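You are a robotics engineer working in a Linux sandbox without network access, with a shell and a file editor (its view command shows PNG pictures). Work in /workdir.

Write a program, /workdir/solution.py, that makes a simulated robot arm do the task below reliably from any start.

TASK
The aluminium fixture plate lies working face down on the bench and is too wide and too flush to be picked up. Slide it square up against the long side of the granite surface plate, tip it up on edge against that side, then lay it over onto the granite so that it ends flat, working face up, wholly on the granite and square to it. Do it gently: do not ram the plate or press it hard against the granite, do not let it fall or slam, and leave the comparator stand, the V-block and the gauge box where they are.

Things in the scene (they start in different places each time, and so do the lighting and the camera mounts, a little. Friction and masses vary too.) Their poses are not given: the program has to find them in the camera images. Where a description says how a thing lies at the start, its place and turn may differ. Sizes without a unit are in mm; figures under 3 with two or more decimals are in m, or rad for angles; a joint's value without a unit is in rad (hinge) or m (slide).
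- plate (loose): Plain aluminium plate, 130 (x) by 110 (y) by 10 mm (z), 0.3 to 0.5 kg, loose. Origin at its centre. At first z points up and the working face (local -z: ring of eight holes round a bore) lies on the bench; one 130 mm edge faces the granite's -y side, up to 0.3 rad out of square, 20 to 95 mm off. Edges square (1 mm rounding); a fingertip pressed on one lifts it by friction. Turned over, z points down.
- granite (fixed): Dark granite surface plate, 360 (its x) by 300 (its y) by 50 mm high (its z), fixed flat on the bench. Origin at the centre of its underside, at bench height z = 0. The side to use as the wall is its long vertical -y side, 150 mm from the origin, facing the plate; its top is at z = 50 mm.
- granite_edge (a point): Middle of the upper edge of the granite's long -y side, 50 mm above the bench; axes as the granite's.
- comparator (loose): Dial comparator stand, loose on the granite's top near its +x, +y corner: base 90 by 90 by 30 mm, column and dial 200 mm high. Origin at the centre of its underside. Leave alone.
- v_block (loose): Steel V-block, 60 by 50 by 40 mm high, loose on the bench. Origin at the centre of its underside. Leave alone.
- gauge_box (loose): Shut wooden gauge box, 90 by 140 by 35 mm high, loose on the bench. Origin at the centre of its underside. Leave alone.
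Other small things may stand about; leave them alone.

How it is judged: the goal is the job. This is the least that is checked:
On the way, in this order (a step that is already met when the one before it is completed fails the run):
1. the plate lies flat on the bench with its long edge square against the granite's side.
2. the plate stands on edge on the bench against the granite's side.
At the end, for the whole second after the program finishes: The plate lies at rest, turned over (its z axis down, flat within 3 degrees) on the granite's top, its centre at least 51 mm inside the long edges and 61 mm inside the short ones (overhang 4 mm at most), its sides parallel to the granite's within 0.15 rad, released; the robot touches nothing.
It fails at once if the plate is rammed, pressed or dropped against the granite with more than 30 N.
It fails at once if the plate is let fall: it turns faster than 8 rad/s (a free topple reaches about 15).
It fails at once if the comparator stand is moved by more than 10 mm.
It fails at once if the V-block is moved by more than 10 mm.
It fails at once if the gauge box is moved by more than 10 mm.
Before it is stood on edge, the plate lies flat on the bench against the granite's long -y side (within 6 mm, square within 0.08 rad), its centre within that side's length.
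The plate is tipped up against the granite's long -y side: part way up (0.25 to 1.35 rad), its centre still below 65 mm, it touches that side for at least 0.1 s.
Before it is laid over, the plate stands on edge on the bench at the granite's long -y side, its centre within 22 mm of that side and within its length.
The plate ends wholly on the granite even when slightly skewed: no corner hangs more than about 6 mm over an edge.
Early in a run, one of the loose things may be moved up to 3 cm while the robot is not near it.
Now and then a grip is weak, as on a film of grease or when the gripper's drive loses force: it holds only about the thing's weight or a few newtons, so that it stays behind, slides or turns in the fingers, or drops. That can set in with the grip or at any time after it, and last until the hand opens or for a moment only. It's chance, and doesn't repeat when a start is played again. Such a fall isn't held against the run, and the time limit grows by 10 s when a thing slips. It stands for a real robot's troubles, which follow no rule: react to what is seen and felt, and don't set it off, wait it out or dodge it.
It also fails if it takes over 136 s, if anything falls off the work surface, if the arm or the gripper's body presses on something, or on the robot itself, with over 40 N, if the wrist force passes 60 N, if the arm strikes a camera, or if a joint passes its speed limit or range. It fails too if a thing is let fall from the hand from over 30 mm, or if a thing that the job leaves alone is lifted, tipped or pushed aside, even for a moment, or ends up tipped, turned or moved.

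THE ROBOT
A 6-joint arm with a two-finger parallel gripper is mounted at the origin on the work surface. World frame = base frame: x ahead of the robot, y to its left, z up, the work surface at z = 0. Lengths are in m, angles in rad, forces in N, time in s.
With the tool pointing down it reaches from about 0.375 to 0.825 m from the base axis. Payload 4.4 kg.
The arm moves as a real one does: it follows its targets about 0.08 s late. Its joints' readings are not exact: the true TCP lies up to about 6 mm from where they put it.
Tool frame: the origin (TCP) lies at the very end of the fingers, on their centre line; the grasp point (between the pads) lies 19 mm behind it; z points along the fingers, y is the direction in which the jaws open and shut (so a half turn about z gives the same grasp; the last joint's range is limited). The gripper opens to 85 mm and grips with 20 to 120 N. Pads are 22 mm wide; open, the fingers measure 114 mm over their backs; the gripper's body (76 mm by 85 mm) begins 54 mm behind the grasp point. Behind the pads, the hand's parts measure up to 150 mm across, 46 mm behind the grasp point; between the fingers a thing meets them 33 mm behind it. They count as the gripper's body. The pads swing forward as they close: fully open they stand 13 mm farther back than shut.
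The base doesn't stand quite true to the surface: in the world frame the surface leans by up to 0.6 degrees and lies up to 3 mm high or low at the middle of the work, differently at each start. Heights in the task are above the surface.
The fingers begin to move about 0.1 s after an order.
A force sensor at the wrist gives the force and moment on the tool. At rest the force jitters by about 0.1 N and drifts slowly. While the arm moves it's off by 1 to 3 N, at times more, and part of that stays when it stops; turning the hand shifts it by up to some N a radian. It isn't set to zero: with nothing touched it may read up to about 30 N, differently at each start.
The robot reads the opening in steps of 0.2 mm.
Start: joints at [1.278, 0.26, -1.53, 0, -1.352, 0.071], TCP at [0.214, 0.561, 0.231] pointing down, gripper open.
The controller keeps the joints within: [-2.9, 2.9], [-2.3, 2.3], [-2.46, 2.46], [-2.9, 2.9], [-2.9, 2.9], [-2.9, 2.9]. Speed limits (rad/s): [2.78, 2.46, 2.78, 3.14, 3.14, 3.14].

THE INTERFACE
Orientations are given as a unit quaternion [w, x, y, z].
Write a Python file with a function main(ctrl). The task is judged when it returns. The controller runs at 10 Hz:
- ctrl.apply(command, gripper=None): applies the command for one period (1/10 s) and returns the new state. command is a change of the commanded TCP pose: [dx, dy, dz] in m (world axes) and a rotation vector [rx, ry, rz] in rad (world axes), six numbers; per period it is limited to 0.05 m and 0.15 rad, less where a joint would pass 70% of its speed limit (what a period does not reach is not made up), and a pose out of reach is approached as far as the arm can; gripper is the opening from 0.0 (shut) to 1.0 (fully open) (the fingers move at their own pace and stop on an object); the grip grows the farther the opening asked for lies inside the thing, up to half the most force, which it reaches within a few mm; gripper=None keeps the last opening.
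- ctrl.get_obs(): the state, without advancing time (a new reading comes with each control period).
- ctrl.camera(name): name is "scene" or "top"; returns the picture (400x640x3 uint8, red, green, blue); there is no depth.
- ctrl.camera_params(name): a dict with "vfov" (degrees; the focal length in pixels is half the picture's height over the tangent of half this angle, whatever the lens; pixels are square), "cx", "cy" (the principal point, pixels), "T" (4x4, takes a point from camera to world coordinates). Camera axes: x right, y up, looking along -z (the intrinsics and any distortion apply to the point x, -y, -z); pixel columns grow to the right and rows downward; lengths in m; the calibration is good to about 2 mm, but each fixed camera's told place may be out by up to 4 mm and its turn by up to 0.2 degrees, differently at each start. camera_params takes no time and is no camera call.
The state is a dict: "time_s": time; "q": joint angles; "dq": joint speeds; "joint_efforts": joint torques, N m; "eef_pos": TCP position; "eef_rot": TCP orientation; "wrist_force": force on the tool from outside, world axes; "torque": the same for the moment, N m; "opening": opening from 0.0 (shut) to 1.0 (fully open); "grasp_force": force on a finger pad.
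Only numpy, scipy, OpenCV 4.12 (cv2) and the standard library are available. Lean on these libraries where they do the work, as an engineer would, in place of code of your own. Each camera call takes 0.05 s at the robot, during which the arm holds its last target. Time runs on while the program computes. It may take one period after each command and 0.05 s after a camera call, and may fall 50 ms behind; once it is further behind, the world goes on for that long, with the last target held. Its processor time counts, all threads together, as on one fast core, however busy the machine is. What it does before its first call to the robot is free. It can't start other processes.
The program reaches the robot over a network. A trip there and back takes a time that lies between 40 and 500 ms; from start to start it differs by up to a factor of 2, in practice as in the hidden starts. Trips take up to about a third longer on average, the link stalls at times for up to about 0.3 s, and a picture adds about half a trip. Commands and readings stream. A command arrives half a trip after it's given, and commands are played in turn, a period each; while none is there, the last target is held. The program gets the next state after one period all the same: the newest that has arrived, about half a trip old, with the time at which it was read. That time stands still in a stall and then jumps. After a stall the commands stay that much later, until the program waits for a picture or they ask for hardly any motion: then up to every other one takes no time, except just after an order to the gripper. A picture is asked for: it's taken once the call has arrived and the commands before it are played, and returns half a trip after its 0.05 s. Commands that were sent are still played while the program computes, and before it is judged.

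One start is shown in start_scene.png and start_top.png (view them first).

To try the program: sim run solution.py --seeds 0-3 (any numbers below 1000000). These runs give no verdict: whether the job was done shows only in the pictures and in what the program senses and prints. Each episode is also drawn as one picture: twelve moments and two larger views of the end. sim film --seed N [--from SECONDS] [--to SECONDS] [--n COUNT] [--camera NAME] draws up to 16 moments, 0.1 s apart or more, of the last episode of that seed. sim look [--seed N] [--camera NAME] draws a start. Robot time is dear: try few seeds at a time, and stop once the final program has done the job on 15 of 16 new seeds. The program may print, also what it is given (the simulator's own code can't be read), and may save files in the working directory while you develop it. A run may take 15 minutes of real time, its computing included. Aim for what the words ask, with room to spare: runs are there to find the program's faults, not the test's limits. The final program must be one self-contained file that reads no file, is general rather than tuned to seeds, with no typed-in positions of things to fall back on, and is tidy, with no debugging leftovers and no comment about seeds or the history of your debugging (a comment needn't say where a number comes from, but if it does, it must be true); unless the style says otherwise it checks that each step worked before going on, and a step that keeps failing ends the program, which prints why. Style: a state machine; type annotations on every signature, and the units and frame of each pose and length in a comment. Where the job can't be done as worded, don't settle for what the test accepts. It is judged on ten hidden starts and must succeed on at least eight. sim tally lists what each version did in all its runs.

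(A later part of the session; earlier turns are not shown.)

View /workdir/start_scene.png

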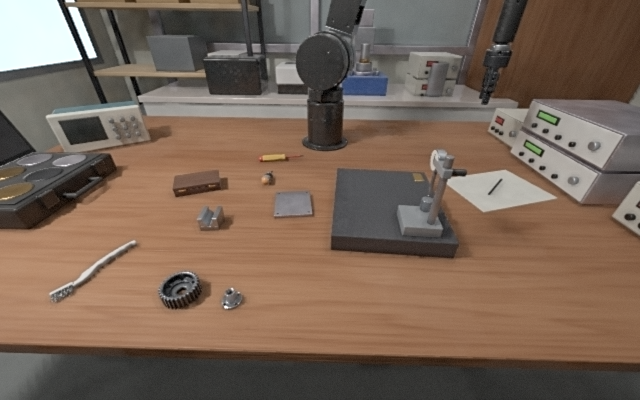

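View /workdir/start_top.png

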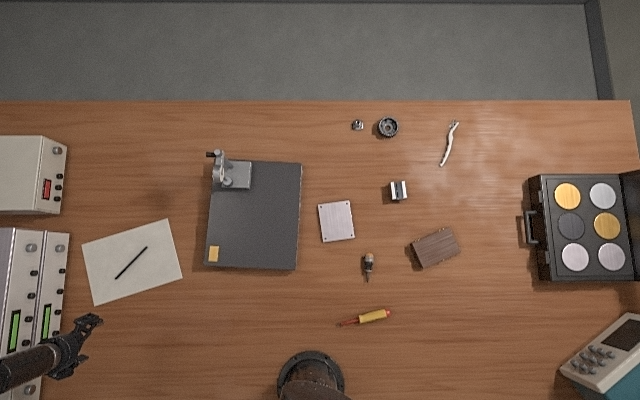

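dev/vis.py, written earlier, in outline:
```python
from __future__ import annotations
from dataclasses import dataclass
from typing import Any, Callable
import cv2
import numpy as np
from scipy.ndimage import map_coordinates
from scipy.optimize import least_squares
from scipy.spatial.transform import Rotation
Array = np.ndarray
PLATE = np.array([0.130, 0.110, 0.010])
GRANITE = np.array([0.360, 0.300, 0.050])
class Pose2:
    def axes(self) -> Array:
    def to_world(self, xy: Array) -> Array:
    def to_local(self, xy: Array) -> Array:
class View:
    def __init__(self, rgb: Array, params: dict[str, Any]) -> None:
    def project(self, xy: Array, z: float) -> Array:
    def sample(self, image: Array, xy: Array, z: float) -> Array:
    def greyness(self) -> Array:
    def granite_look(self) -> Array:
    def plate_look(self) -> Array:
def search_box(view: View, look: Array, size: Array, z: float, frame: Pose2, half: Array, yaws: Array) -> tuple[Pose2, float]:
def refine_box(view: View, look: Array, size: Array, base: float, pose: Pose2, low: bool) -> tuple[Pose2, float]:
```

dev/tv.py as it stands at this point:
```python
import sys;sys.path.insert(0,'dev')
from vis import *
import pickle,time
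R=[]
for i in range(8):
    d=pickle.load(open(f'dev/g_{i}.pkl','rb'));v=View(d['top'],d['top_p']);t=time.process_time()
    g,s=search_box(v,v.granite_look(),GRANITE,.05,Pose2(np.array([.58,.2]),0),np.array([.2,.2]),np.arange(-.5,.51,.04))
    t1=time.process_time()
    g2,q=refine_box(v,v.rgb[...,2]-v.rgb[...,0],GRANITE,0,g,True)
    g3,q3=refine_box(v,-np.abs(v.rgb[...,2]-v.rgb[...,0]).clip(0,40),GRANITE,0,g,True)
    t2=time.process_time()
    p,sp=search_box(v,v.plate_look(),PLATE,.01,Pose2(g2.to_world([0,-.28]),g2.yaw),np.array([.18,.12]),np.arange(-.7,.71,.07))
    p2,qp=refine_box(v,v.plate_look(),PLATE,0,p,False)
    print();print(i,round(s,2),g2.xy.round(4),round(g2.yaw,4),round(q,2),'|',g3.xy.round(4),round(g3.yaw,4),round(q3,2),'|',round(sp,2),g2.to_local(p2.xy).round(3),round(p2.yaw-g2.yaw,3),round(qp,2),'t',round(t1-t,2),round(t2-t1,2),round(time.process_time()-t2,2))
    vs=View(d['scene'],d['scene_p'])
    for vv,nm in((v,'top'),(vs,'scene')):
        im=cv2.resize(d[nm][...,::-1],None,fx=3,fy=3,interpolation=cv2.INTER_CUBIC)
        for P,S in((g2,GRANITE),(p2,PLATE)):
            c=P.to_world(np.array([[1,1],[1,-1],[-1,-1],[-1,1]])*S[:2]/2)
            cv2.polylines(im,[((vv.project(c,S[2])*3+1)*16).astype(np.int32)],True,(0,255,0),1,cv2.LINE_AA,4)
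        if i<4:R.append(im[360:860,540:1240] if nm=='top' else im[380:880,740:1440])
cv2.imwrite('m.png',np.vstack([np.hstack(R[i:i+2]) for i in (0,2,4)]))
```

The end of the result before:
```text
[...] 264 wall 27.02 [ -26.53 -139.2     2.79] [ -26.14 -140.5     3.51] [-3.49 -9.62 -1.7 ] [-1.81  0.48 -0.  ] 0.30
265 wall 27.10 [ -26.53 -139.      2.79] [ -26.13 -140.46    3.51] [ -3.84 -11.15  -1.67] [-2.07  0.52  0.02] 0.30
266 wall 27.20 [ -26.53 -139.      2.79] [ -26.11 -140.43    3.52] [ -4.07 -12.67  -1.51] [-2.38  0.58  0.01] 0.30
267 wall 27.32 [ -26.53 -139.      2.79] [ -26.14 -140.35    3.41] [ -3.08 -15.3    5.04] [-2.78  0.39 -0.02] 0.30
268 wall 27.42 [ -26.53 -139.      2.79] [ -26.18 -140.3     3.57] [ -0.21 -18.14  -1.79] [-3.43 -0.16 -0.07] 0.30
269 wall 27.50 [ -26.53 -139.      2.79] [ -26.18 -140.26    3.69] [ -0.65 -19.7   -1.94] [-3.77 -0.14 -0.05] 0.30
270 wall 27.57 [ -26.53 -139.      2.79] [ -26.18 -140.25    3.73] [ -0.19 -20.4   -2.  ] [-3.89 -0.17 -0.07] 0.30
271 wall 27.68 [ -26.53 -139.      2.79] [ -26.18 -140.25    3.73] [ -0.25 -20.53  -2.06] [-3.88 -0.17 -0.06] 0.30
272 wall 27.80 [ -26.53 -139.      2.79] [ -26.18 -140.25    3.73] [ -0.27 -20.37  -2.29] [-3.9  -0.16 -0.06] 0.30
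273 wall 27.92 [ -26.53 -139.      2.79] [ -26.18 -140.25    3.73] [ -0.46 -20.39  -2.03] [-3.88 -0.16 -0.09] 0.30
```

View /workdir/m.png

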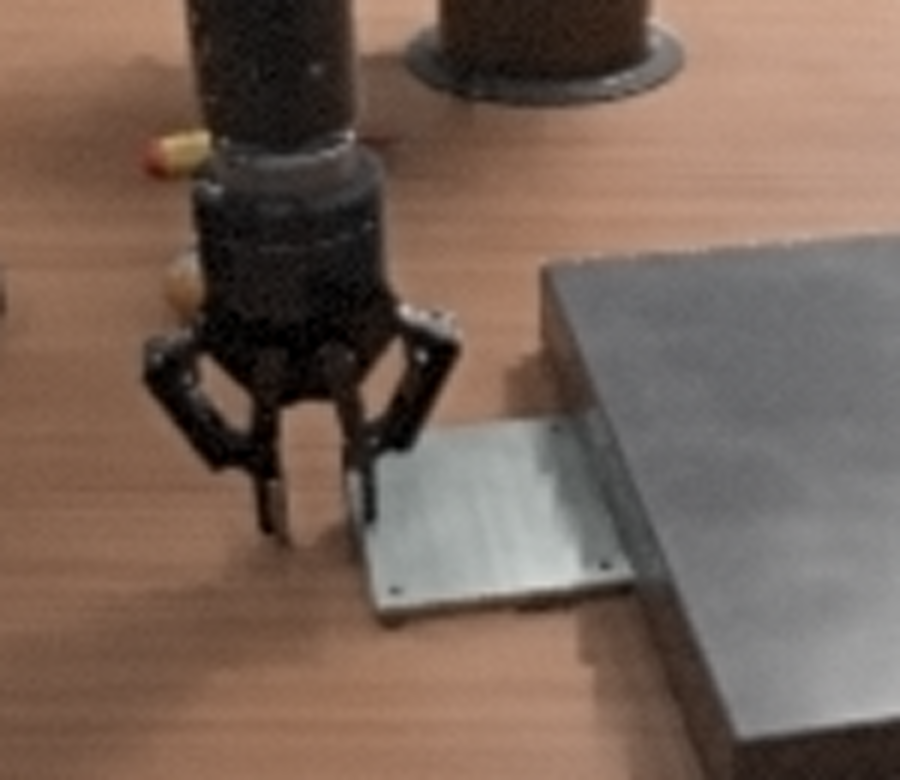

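```bash
cd /workdir && cp dev/probe.pkl dev/probe2.pkl && cat > dev/kin.py <<'E'
import pickle,numpy as np
from scipy.spatial.transform import Rotation as Ro
from scipy.optimize import least_squares
import itertools
np.set_printoptions(precision=4,suppress=True,linewidth=220)
L=pickle.load(open('dev/probe2.pkl','rb'))['log']
Q=np.array([o['q'] for o in L]);P=np.array([o['eef_pos'] for o in L]);R=Ro.from_quat([o['eef_rot'] for o in L],scalar_first=True)
for s in itertools.product((1,-1),repeat=5):
    s=(1,)+s
    M=Ro.identity(len(Q))
    for i,a in enumerate('zyyzyz'):M=M*Ro.from_euler(a,s[i]*Q[:,i])
    D=M.inv()*R;e=(D*D[0].inv()).magnitude().max()
    if e<.01:
        print(s,e,D[0].as_matrix().round(2).tolist())
        Ms=[];M=Ro.identity(len(Q))
        for i,a in enumerate('zyyzyz'):M=M*Ro.from_euler(a,s[i]*Q[:,i]);Ms.append(M.as_matrix())
        A=np.concatenate([Ms[0],Ms[1][:,:,[0,2]],Ms[2][:,:,[0,2]],Ms[4][:,:,[2]]],2).reshape(-1,8)
        x,r,rk,sv=np.linalg.lstsq(A,P.ravel(),rcond=None);print(x,r,sv)
for i in range(255,272):o=L[i];print(i,o['joint_efforts'].round(2),(o['wrist_force']-L[0]['wrist_force']).round(1),((o['q']-L[255]['q'])*1e3).round(2))
E
python3 dev/kin.py
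```

```text
(1, 1, -1, 1, -1, 1) 6.780732163129603e-16 [[-1.0, -0.0, -0.0], [0.0, -1.0, -0.0], [-0.0, -0.0, 1.0]]
[-0.     -0.0427  0.3452  0.      0.3758  0.      0.5142  0.3653] [0.] [32.8707 28.4714 16.5529  3.8488  3.2755  0.8388  0.8056  0.0567]
(1, 1, -1, -1, -1, 1) 0.0025783096713683663 [[-1.0, -0.0, 0.0], [0.0, -1.0, 0.0], [0.0, 0.0, 1.0]]
[-0.     -0.0425  0.3382  0.      0.3758  0.0001  0.5142  0.3583] [0.] [32.8707 28.4714 16.5529  3.8488  3.2755  0.8388  0.8056  0.0567]
255 [  21.31 -116.8    -1.14   -4.07    7.34    0.82] [-1.2 -1.4  1.1] [0. 0. 0. 0. 0. 0.]
256 [  21.16 -113.6    -0.24   -4.02    7.46    0.73] [-0.9 -1.2 -0.3] [ 0.18 -0.18 -0.11  0.01  0.01  0.33]
257 [  20.92 -106.34    5.92   -3.69    6.59    0.79] [-1.1 -0.4  0.2] [ 0.74 -1.4  -1.78  0.02  0.58  0.79]
258 [  20.94 -106.47    5.37   -3.49    6.29    0.66] [-1.2 -1.1 -0.4] [ 1.04 -1.69 -1.92  0.01  1.31  1.22]
259 [  21.32 -106.41    5.27   -3.31    6.13    0.66] [-0.5 -1.3 -0.7] [ 1.28 -1.69 -1.92  0.01  1.33  1.57]
260 [  21.45 -106.4     4.82   -3.17    5.89    0.77] [-0.7 -1.4 -0.9] [ 1.47 -1.69 -1.92  0.    1.33  1.57]
261 [  21.5  -106.48    4.63   -3.1     5.96    0.83] [-0.6 -1.6 -0.8] [ 1.56 -1.69 -1.92  0.    1.33  1.56]
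262 [  24.56 -107.8     2.46   -2.71    5.71    0.81] [-1.7 -6.1 -1.2] [ 1.8  -1.69 -1.93 -0.08  1.32  2.27]
263 [  24.56 -107.8     2.46   -2.71    5.71    0.81] [-1.7 -6.1 -1.2] [ 1.8  -1.69 -1.93 -0.08  1.32  2.27]
264 [  27.19 -110.39    0.09   -2.68    5.92    0.75] [ -1.7 -10.1  -1.7] [ 2.01 -1.68 -1.93 -0.15  1.32  2.98]
265 [  27.95 -111.22   -0.75   -2.73    6.01    0.85] [ -1.8 -11.7  -1.7] [ 2.08 -1.68 -1.93 -0.18  1.33  2.98]
266 [  29.28 -112.4    -1.72   -2.74    6.13    0.99] [ -1.8 -13.2  -1.5] [ 2.15 -1.69 -1.93 -0.21  1.33  2.98]
267 [  30.5  -109.57    1.01   -2.74    5.4     0.75] [ -0.3 -15.6   5. ] [ 2.29 -1.87 -2.45 -0.26  1.96  3.91]
268 [  31.92 -106.27    1.64   -2.79    5.53    0.88] [  3.  -17.9  -1.8] [ 2.36 -2.39 -2.86 -0.28  2.04  3.94]
269 [  32.76 -106.21    1.18   -2.76    5.53    0.69] [  2.8 -19.5  -1.9] [ 2.43 -2.71 -3.05 -0.31  2.04  4.66]
270 [  32.73 -106.37    1.22   -2.73    5.61    0.73] [  3.4 -20.1  -2. ] [ 2.45 -2.83 -3.13 -0.33  2.05  4.67]
271 [  32.51 -106.57    1.21   -2.76    5.64    0.74] [  3.4 -20.3  -2.1] [ 2.45 -2.84 -3.13 -0.32  2.05  4.66]
```

```bash
cd /workdir && for s in $(seq 8 47); do sim look --seed $s --camera top; done | sed 's/picture: //' > dev/looks.txt; python3 -c "
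import cv2,numpy as np
F=open('dev/looks.txt').read().split()
R=[cv2.putText(cv2.imread(f)[110:310,180:480].copy(),str(i+8),(5,15),0,.5,(0,255,255)) for i,f in enumerate(F)]
cv2.imwrite('m.png',np.vstack([np.hstack(R[i:i+5]) for i in range(0,40,5)]))"
cat > dev/tv2.py <<'E'
import sys;sys.path.insert(0,'dev')
import vis
from vis import *
import pickle
vis.DBG=False
for i in range(8):
    d=pickle.load(open(f'dev/g_{i}.pkl','rb'));v=View(d['top'],d['top_p']);s=View(d['scene'],d['scene_p'])
    f=lambda v:-np.abs(v.rgb[...,2]-v.rgb[...,0]).clip(0,45)
    g,_=search_box(v,v.granite_look(),GRANITE,.05,Pose2(np.array([.58,.2]),0),np.array([.2,.2]),np.arange(-.5,.51,.04))
    g,q=refine_box(v,f(v),GRANITE,0,g,True)
    p,sp=search_box(v,v.plate_look(),PLATE,.01,Pose2(g.to_world([0,-.28]),g.yaw),np.array([.18,.12]),np.arange(-.7,.71,.07))
    p,qp=refine_box(v,v.plate_look(),PLATE,0,p,False)
    gs,qs=refine_box(s,f(s),GRANITE,0,g,True);gs,qs=refine_box(s,f(s),GRANITE,0,gs,True)
    lk=(2*s.rgb[...,2]-s.rgb[...,0])/100
    ps,sp=search_box(s,lk,PLATE,.005,p,np.array([.045,.045]),np.arange(-.21,.22,.07))
    ps,qps=refine_box(s,lk,PLATE,0,ps,True)
    r=lambda a:(a*1e3).round(1)
    print(i,'gran d',r(g.to_local(gs.xy)),round(gs.yaw-g.yaw,3),round(q,2),round(qs,2),'plate d',r(g.to_local(ps.xy)-g.to_local(p.xy)),round(ps.yaw-p.yaw,3),round(sp,2),round(qps,2),'rel',r(gs.to_local(ps.xy)-g.to_local(p.xy)))
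E
python3 dev/tv2.py
cat > dev/ik.py <<'E'
import numpy as np
from scipy.spatial.transform import Rotation as Ro
from scipy.optimize import least_squares
S=(1,1,-1,1,-1,1)
def fk(q):
    M=Ro.identity();Ms=[]
    for i,a in enumerate('zyyzyz'):M=M*Ro.from_euler(a,S[i]*q[i]);Ms.append(M)
    return Ms[0].apply([0,-.0427,.3452])+Ms[1].apply([0,0,.3758])+Ms[2].apply([0,0,.5142])+Ms[4].apply([0,0,.3653]),M*Ro.from_euler('z',np.pi)
def ik(p,R,q):
    def f(q):
        a,b=fk(q);return np.r_[a-p,(b*R.inv()).as_rotvec()*.3]
    r=least_squares(f,q,method='lm');return r.x,r.cost
if __name__=='__main__':
  np.set_printoptions(precision=2,suppress=True)
  for x,y,yaw in[(.47,-.05,.25),(.47,-.05,-.25),(.47,.16,-.25),(.47,.16,.25),(.65,-.05,.25),(.65,.16,-.25),(.56,.05,0)]:
    for sg in(1,-1):
      W=Ro.from_euler('z',yaw);H=np.array([x,y,.06])+W.apply([-.02,.075,0]);q=np.array([0,.6,-1.5,0,-1,0.]);Q=[]
      for s in np.linspace(0,1,21):
        R=W*Ro.from_euler('z',sg*np.pi*s)*Ro.from_euler('x',np.pi-(.2+(np.pi/3-.2)*s**2))
        q,c=ik(H-R.apply([0,0,.086]),R,q);Q.append(q)
      Q=np.array(Q);print(x,y,yaw,sg,Q[0],Q[-1],abs(Q).max(0),abs(np.diff(Q,axis=0)).max(0),R.apply([0,0,1]),c<1e-8)
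E
python3 dev/ik.py
```

View /workdir/m.png

```text
0 gran d [-16.9  -3.6] -0.006 0.78 0.82 plate d [-17.1  -5.7] 0.012 0.65 0.74 rel [ 1.3 -2.1]
1 gran d [ 5.6 -9.5] 0.003 0.93 0.67 plate d [-2.6 -6.6] 0.003 0.75 0.78 rel [-9.1  3. ]
2 gran d [ 3.9 -0. ] -0.002 0.81 0.83 plate d [-2.5  3. ] 0.005 0.38 0.86 rel [-5.9  3. ]
3 gran d [-2.2  0.3] 0.003 0.94 0.87 plate d [-5.6  1.4] -0.017 0.65 0.75 rel [-4.2  1.2]
4 gran d [-7.7 -0.9] 0.004 0.88 0.63 plate d [-15.2  -4.8] 0.013 1.26 0.94 rel [-8.5 -3.8]
5 gran d [-0.1  1.9] -0.001 0.92 0.83 plate d [-8.  1.] -0.004 1.54 0.78 rel [-7.7 -0.9]
6 gran d [-1.6  8.4] 0.006 0.76 0.5 plate d [-5.7  1.4] -0.001 0.63 0.85 rel [-5.9 -6.7]
7 gran d [-4.7  4.2] -0.002 0.91 0.74 plate d [-8.2 -1.3] -0.006 0.49 0.65 rel [-3.1 -5.6]
0.47 -0.05 0.25 1 [ 0.35 -0.12 -2.13 -0.22 -1.17  0.19] [-0.53  0.73 -1.56  0.67 -1.7  -4.14] [0.61 0.73 2.58 0.79 1.7  4.14] [0.15 0.18 0.19 0.19 0.14 0.41] [-0.21  0.84 -0.5 ] True
0.47 -0.05 0.25 -1 [ 0.35 -0.12 -2.13 -0.22 -1.17  0.19] [-0.53  0.73 -1.56  0.67 -1.7   2.14] [0.53 0.73 2.13 0.67 1.75 2.14] [0.09 0.06 0.07 0.09 0.05 0.15] [-0.21  0.84 -0.5 ] True
0.47 -0.05 -0.25 1 [ 0.31  0.1  -1.91 -0.18 -1.25  0.63] [-0.67  0.49 -1.95  0.93 -1.42 -4.07] [0.68 0.71 2.67 1.02 1.42 4.07] [0.19 0.22 0.18 0.34 0.14 0.57] [ 0.21  0.84 -0.5 ] True
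0.47 -0.05 -0.25 -1 [ 0.31  0.1  -1.91 -0.18 -1.25  0.63] [-0.67  0.49 -1.95  0.93 -1.42  2.21] [0.67 0.56 1.95 0.93 1.6  2.28] [0.08 0.04 0.11 0.11 0.04 0.13] [ 0.21  0.84 -0.5 ] True
0.47 0.16 -0.25 1 [ 0.66  0.31 -1.66 -0.13 -1.33  0.95] [-0.25  0.27 -2.26  1.25 -1.15 -4.03] [0.87 0.6  2.69 1.32 1.33 4.03] [0.22 0.24 0.17 0.69 0.23 0.92] [ 0.21  0.84 -0.5 ] True
0.47 0.16 -0.25 -1 [ 0.66  0.31 -1.66 -0.13 -1.33  0.95] [-0.25  0.27 -2.26  1.25 -1.15  2.25] [0.66 0.55 2.26 1.25 1.53 2.47] [0.07 0.05 0.14 0.17 0.06 0.13] [ 0.21  0.84 -0.5 ] True
0.47 0.16 0.25 1 [ 0.74  0.13 -1.88 -0.19 -1.24  0.56] [-0.2   0.56 -1.84  0.9  -1.46 -4.05] [0.82 0.59 2.59 1.   1.46 4.05] [0.17 0.2  0.19 0.32 0.14 0.55] [-0.21  0.84 -0.5 ] True
0.47 0.16 0.25 -1 [ 0.74  0.13 -1.88 -0.19 -1.24  0.56] [-0.2   0.56 -1.84  0.9  -1.46  2.23] [0.74 0.63 1.88 0.9  1.64 2.29] [0.08 0.04 0.11 0.11 0.04 0.14] [-0.21  0.84 -0.5 ] True
0.65 -0.05 0.25 1 [ 0.25  0.33 -1.63 -0.22 -1.18  0.08] [-0.42  1.1  -0.94  0.78 -1.83 -3.9 ] [0.45 1.1  2.13 0.83 1.83 3.9 ] [0.09 0.2  0.28 0.19 0.19 0.37] [-0.21  0.84 -0.5 ] True
0.65 -0.05 0.25 -1 [ 0.25  0.33 -1.63 -0.22 -1.18  0.08] [-0.42  1.1  -0.94  0.78 -1.83  2.38] [0.42 1.24 1.63 0.78 2.06 2.38] [0.07 0.08 0.15 0.1  0.08 0.15] [-0.21  0.84 -0.5 ] True
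0.65 0.16 -0.25 1 [ 0.51  0.71 -1.11 -0.15 -1.46  0.78] [-0.18  0.6  -1.78  1.24 -1.15 -3.85] [0.62 0.71 2.21 1.32 1.46 3.85] [0.13 0.17 0.18 0.57 0.2  0.77] [ 0.21  0.84 -0.5 ] True
0.65 0.16 -0.25 -1 [ 0.51  0.71 -1.11 -0.15 -1.46  0.78] [-0.18  0.6  -1.78  1.24 -1.15  2.43] [0.51 1.1  1.78 1.24 1.84 2.61] [0.05 0.07 0.18 0.18 0.1  0.14] [ 0.21  0.84 -0.5 ] True
0.56 0.05 0 1 [ 0.45  0.29 -1.69 -0.19 -1.26  0.52] [-0.39  0.66 -1.68  0.94 -1.46 -3.98] [0.51 0.66 2.42 1.04 1.46 3.98] [0.14 0.18 0.2  0.33 0.16 0.54] [ 0.    0.87 -0.5 ] True
0.56 0.05 0 -1 [ 0.45  0.29 -1.69 -0.19 -1.26  0.52] [-0.39  0.66 -1.68  0.94 -1.46  2.31] [0.45 0.79 1.69 0.94 1.72 2.36] [0.07 0.05 0.13 0.12 0.06 0.14] [-0.    0.87 -0.5 ] True
```

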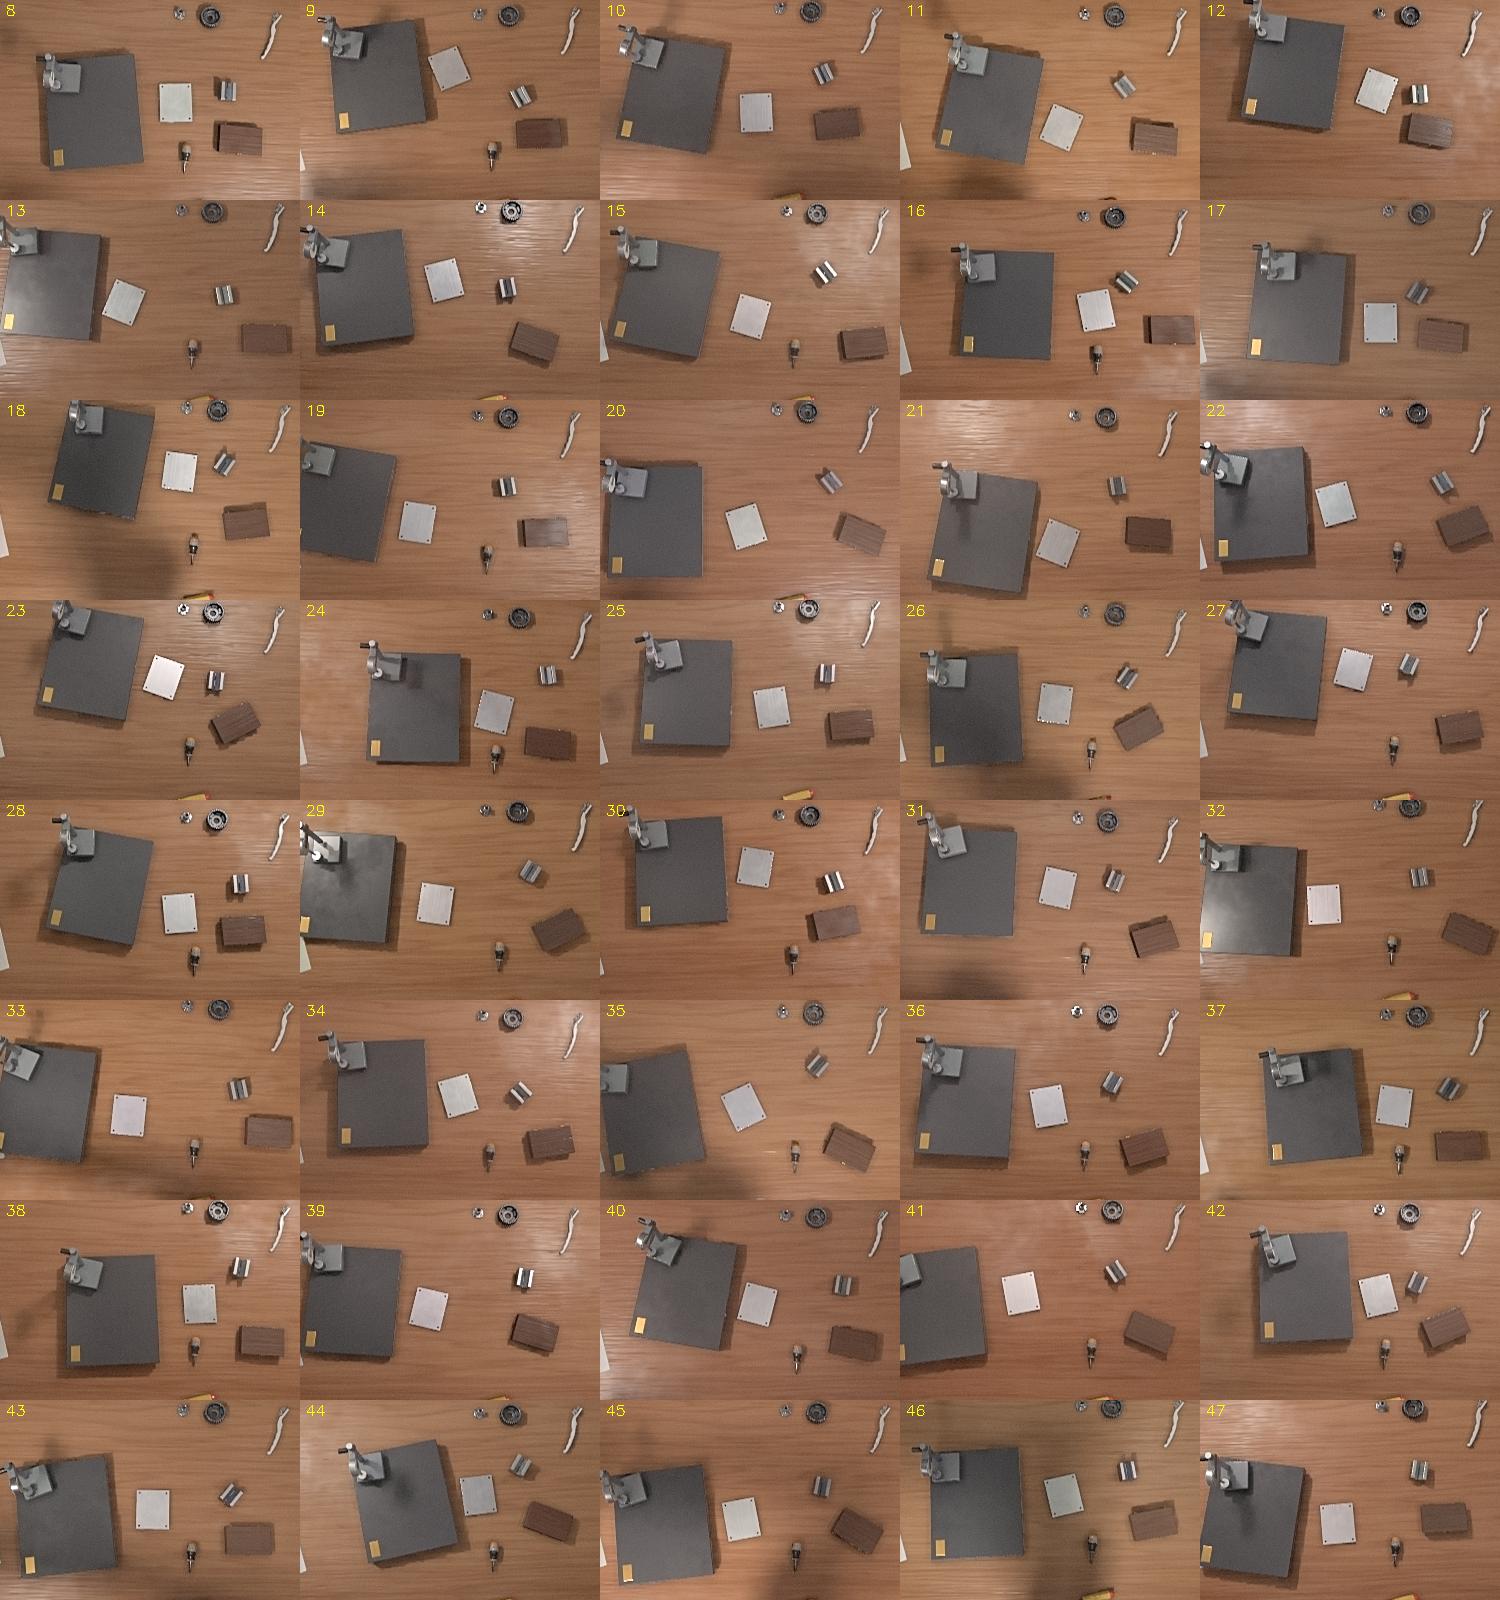

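```bash
cd /workdir && cat > dev/mono.py <<'E'
import sys;sys.path.insert(0,'dev')
from ik import *
np.set_printoptions(precision=2,suppress=True,linewidth=200)
for k in(.45,.6,.7):
 print('k',k)
 for x,y,yaw in[(.42,-.05,.25),(.42,-.05,-.25),(.42,.2,-.25),(.42,.2,.25),(.68,-.05,.25),(.68,.2,-.25),(.56,.05,0)]:
  W=Ro.from_euler('z',yaw);Q=[];q=np.array([0,.6,-1.5,0,-1,1.5]);r0=None;T=np.linspace(0,np.pi/2,19)
  for t in T:
    c=np.array([x,y,0])+W.apply([0,-1-8*np.sin(t)-109*np.cos(t)+3*np.sin(t),1+109*np.sin(t)+3*np.cos(t)])/1e3
    r=np.hypot(*c[:2]);r0=r0 or r
    ph=np.arcsin(-.08+(r-r0+k*.109*t)/.365);az=np.arctan2(c[1],c[0])+np.arcsin(.0427/r)
    R=Ro.from_rotvec(ph*np.array([np.sin(az),-np.cos(az),0]))*W*Ro.from_euler('z',-np.pi/2)*Ro.from_euler('x',np.pi)
    q,_=ik(c-R.apply([-.011,0,0]),R,q);Q.append(q)
  Q=np.array(Q);D=np.diff(Q,axis=0)/(.109*T[1])
  print(x,y,yaw,'ph %.2f q3 %.2f'%(ph,Q[-1,2]),'min',D.min(0),'max',D.max(0))
E
python3 dev/mono.py
```

```text
k 0.45
0.42 -0.05 0.25 ph -0.00 q3 -2.13 min [-0.02 -2.92 -1.23  0.   -1.15 -0.04] max [ 2.2  -1.33 -0.86  0.03  0.09  2.2 ]
0.42 -0.05 -0.25 ph 0.13 q3 -2.28 min [-0.03 -3.19 -1.25  0.03 -0.99 -0.06] max [ 2.3  -1.36 -0.79  0.06  1.42  2.27]
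0.42 0.2 -0.25 ph 0.29 q3 -2.35 min [-0.03 -3.34 -1.41  0.03 -1.08 -0.05] max [ 1.61 -0.91 -0.76  0.12  3.56  1.55]
0.42 0.2 0.25 ph 0.15 q3 -2.19 min [-0.03 -3.01 -1.28  0.03 -0.73 -0.05] max [ 2.07 -1.22 -0.84  0.06  1.78  2.03]
0.68 -0.05 0.25 ph 0.02 q3 -1.38 min [-0.01 -2.47 -1.78  0.   -0.03 -0.02] max [ 1.39 -1.19 -1.42  0.02  0.8   1.38]
0.68 0.2 -0.25 ph 0.26 q3 -1.64 min [-0.01 -2.45 -1.58  0.02  0.24 -0.02] max [ 1.19 -0.8  -1.2   0.07  3.46  1.15]
0.56 0.05 0 ph 0.13 q3 -1.90 min [-0.02 -2.62 -1.35  0.03 -0.22 -0.03] max [ 1.75 -1.09 -1.    0.04  1.7   1.72]
k 0.6
0.42 -0.05 0.25 ph 0.07 q3 -2.20 min [-0.03 -3.28 -1.6   0.02 -0.76 -0.05] max [ 2.19 -1.8  -1.25  0.04  0.41  2.18]
0.42 -0.05 -0.25 ph 0.20 q3 -2.35 min [-0.04 -3.57 -1.68  0.05 -0.59 -0.07] max [ 2.28 -1.82 -1.18  0.1   1.83  2.23]
0.42 0.2 -0.25 ph 0.37 q3 -2.42 min [-0.04 -3.73 -1.9   0.04 -0.65 -0.07] max [ 1.6  -1.21 -1.16  0.19  4.26  1.51]
0.42 0.2 0.25 ph 0.22 q3 -2.26 min [-0.03 -3.37 -1.71  0.04 -0.28 -0.06] max [ 2.06 -1.59 -1.23  0.1   2.28  1.99]
0.68 -0.05 0.25 ph 0.09 q3 -1.47 min [-0.01 -2.89 -2.42  0.01  0.54 -0.02] max [ 1.38 -1.51 -1.93  0.02  1.33  1.37]
0.68 0.2 -0.25 ph 0.33 q3 -1.72 min [-0.02 -2.81 -2.05  0.03  0.82 -0.03] max [ 1.18 -0.96 -1.68  0.1   4.26  1.12]
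0.56 0.05 0 ph 0.20 q3 -1.98 min [-0.02 -2.96 -1.78  0.03  0.29 -0.04] max [ 1.74 -1.39 -1.43  0.07  2.26  1.69]
k 0.7
0.42 -0.05 0.25 ph 0.12 q3 -2.24 min [-0.03 -3.51 -1.86  0.03 -0.5  -0.06] max [ 2.18 -2.12 -1.51  0.04  0.62  2.16]
0.42 -0.05 -0.25 ph 0.25 q3 -2.39 min [-0.04 -3.82 -1.98  0.06 -0.32 -0.08] max [ 2.27 -2.14 -1.44  0.13  2.1   2.19]
0.42 0.2 -0.25 ph 0.42 q3 -2.47 min [-0.04 -3.99 -2.24  0.05 -0.37 -0.07] max [ 1.59 -1.39 -1.43  0.26  4.78  1.47]
0.42 0.2 0.25 ph 0.27 q3 -2.31 min [-0.04 -3.61 -2.01  0.05  0.01 -0.07] max [ 2.05 -1.85 -1.5   0.14  2.63  1.96]
0.68 -0.05 0.25 ph 0.14 q3 -1.53 min [-0.02 -3.16 -2.85  0.02  0.91 -0.02] max [ 1.38 -1.71 -2.25  0.03  1.7   1.36]
0.68 0.2 -0.25 ph 0.38 q3 -1.78 min [-0.02 -3.05 -2.35  0.03  1.21 -0.03] max [ 1.18 -1.03 -1.99  0.14  4.84  1.09]
0.56 0.05 0 ph 0.25 q3 -2.03 min [-0.03 -3.19 -2.07  0.04  0.63 -0.05] max [ 1.73 -1.58 -1.71  0.09  2.66  1.67]
```

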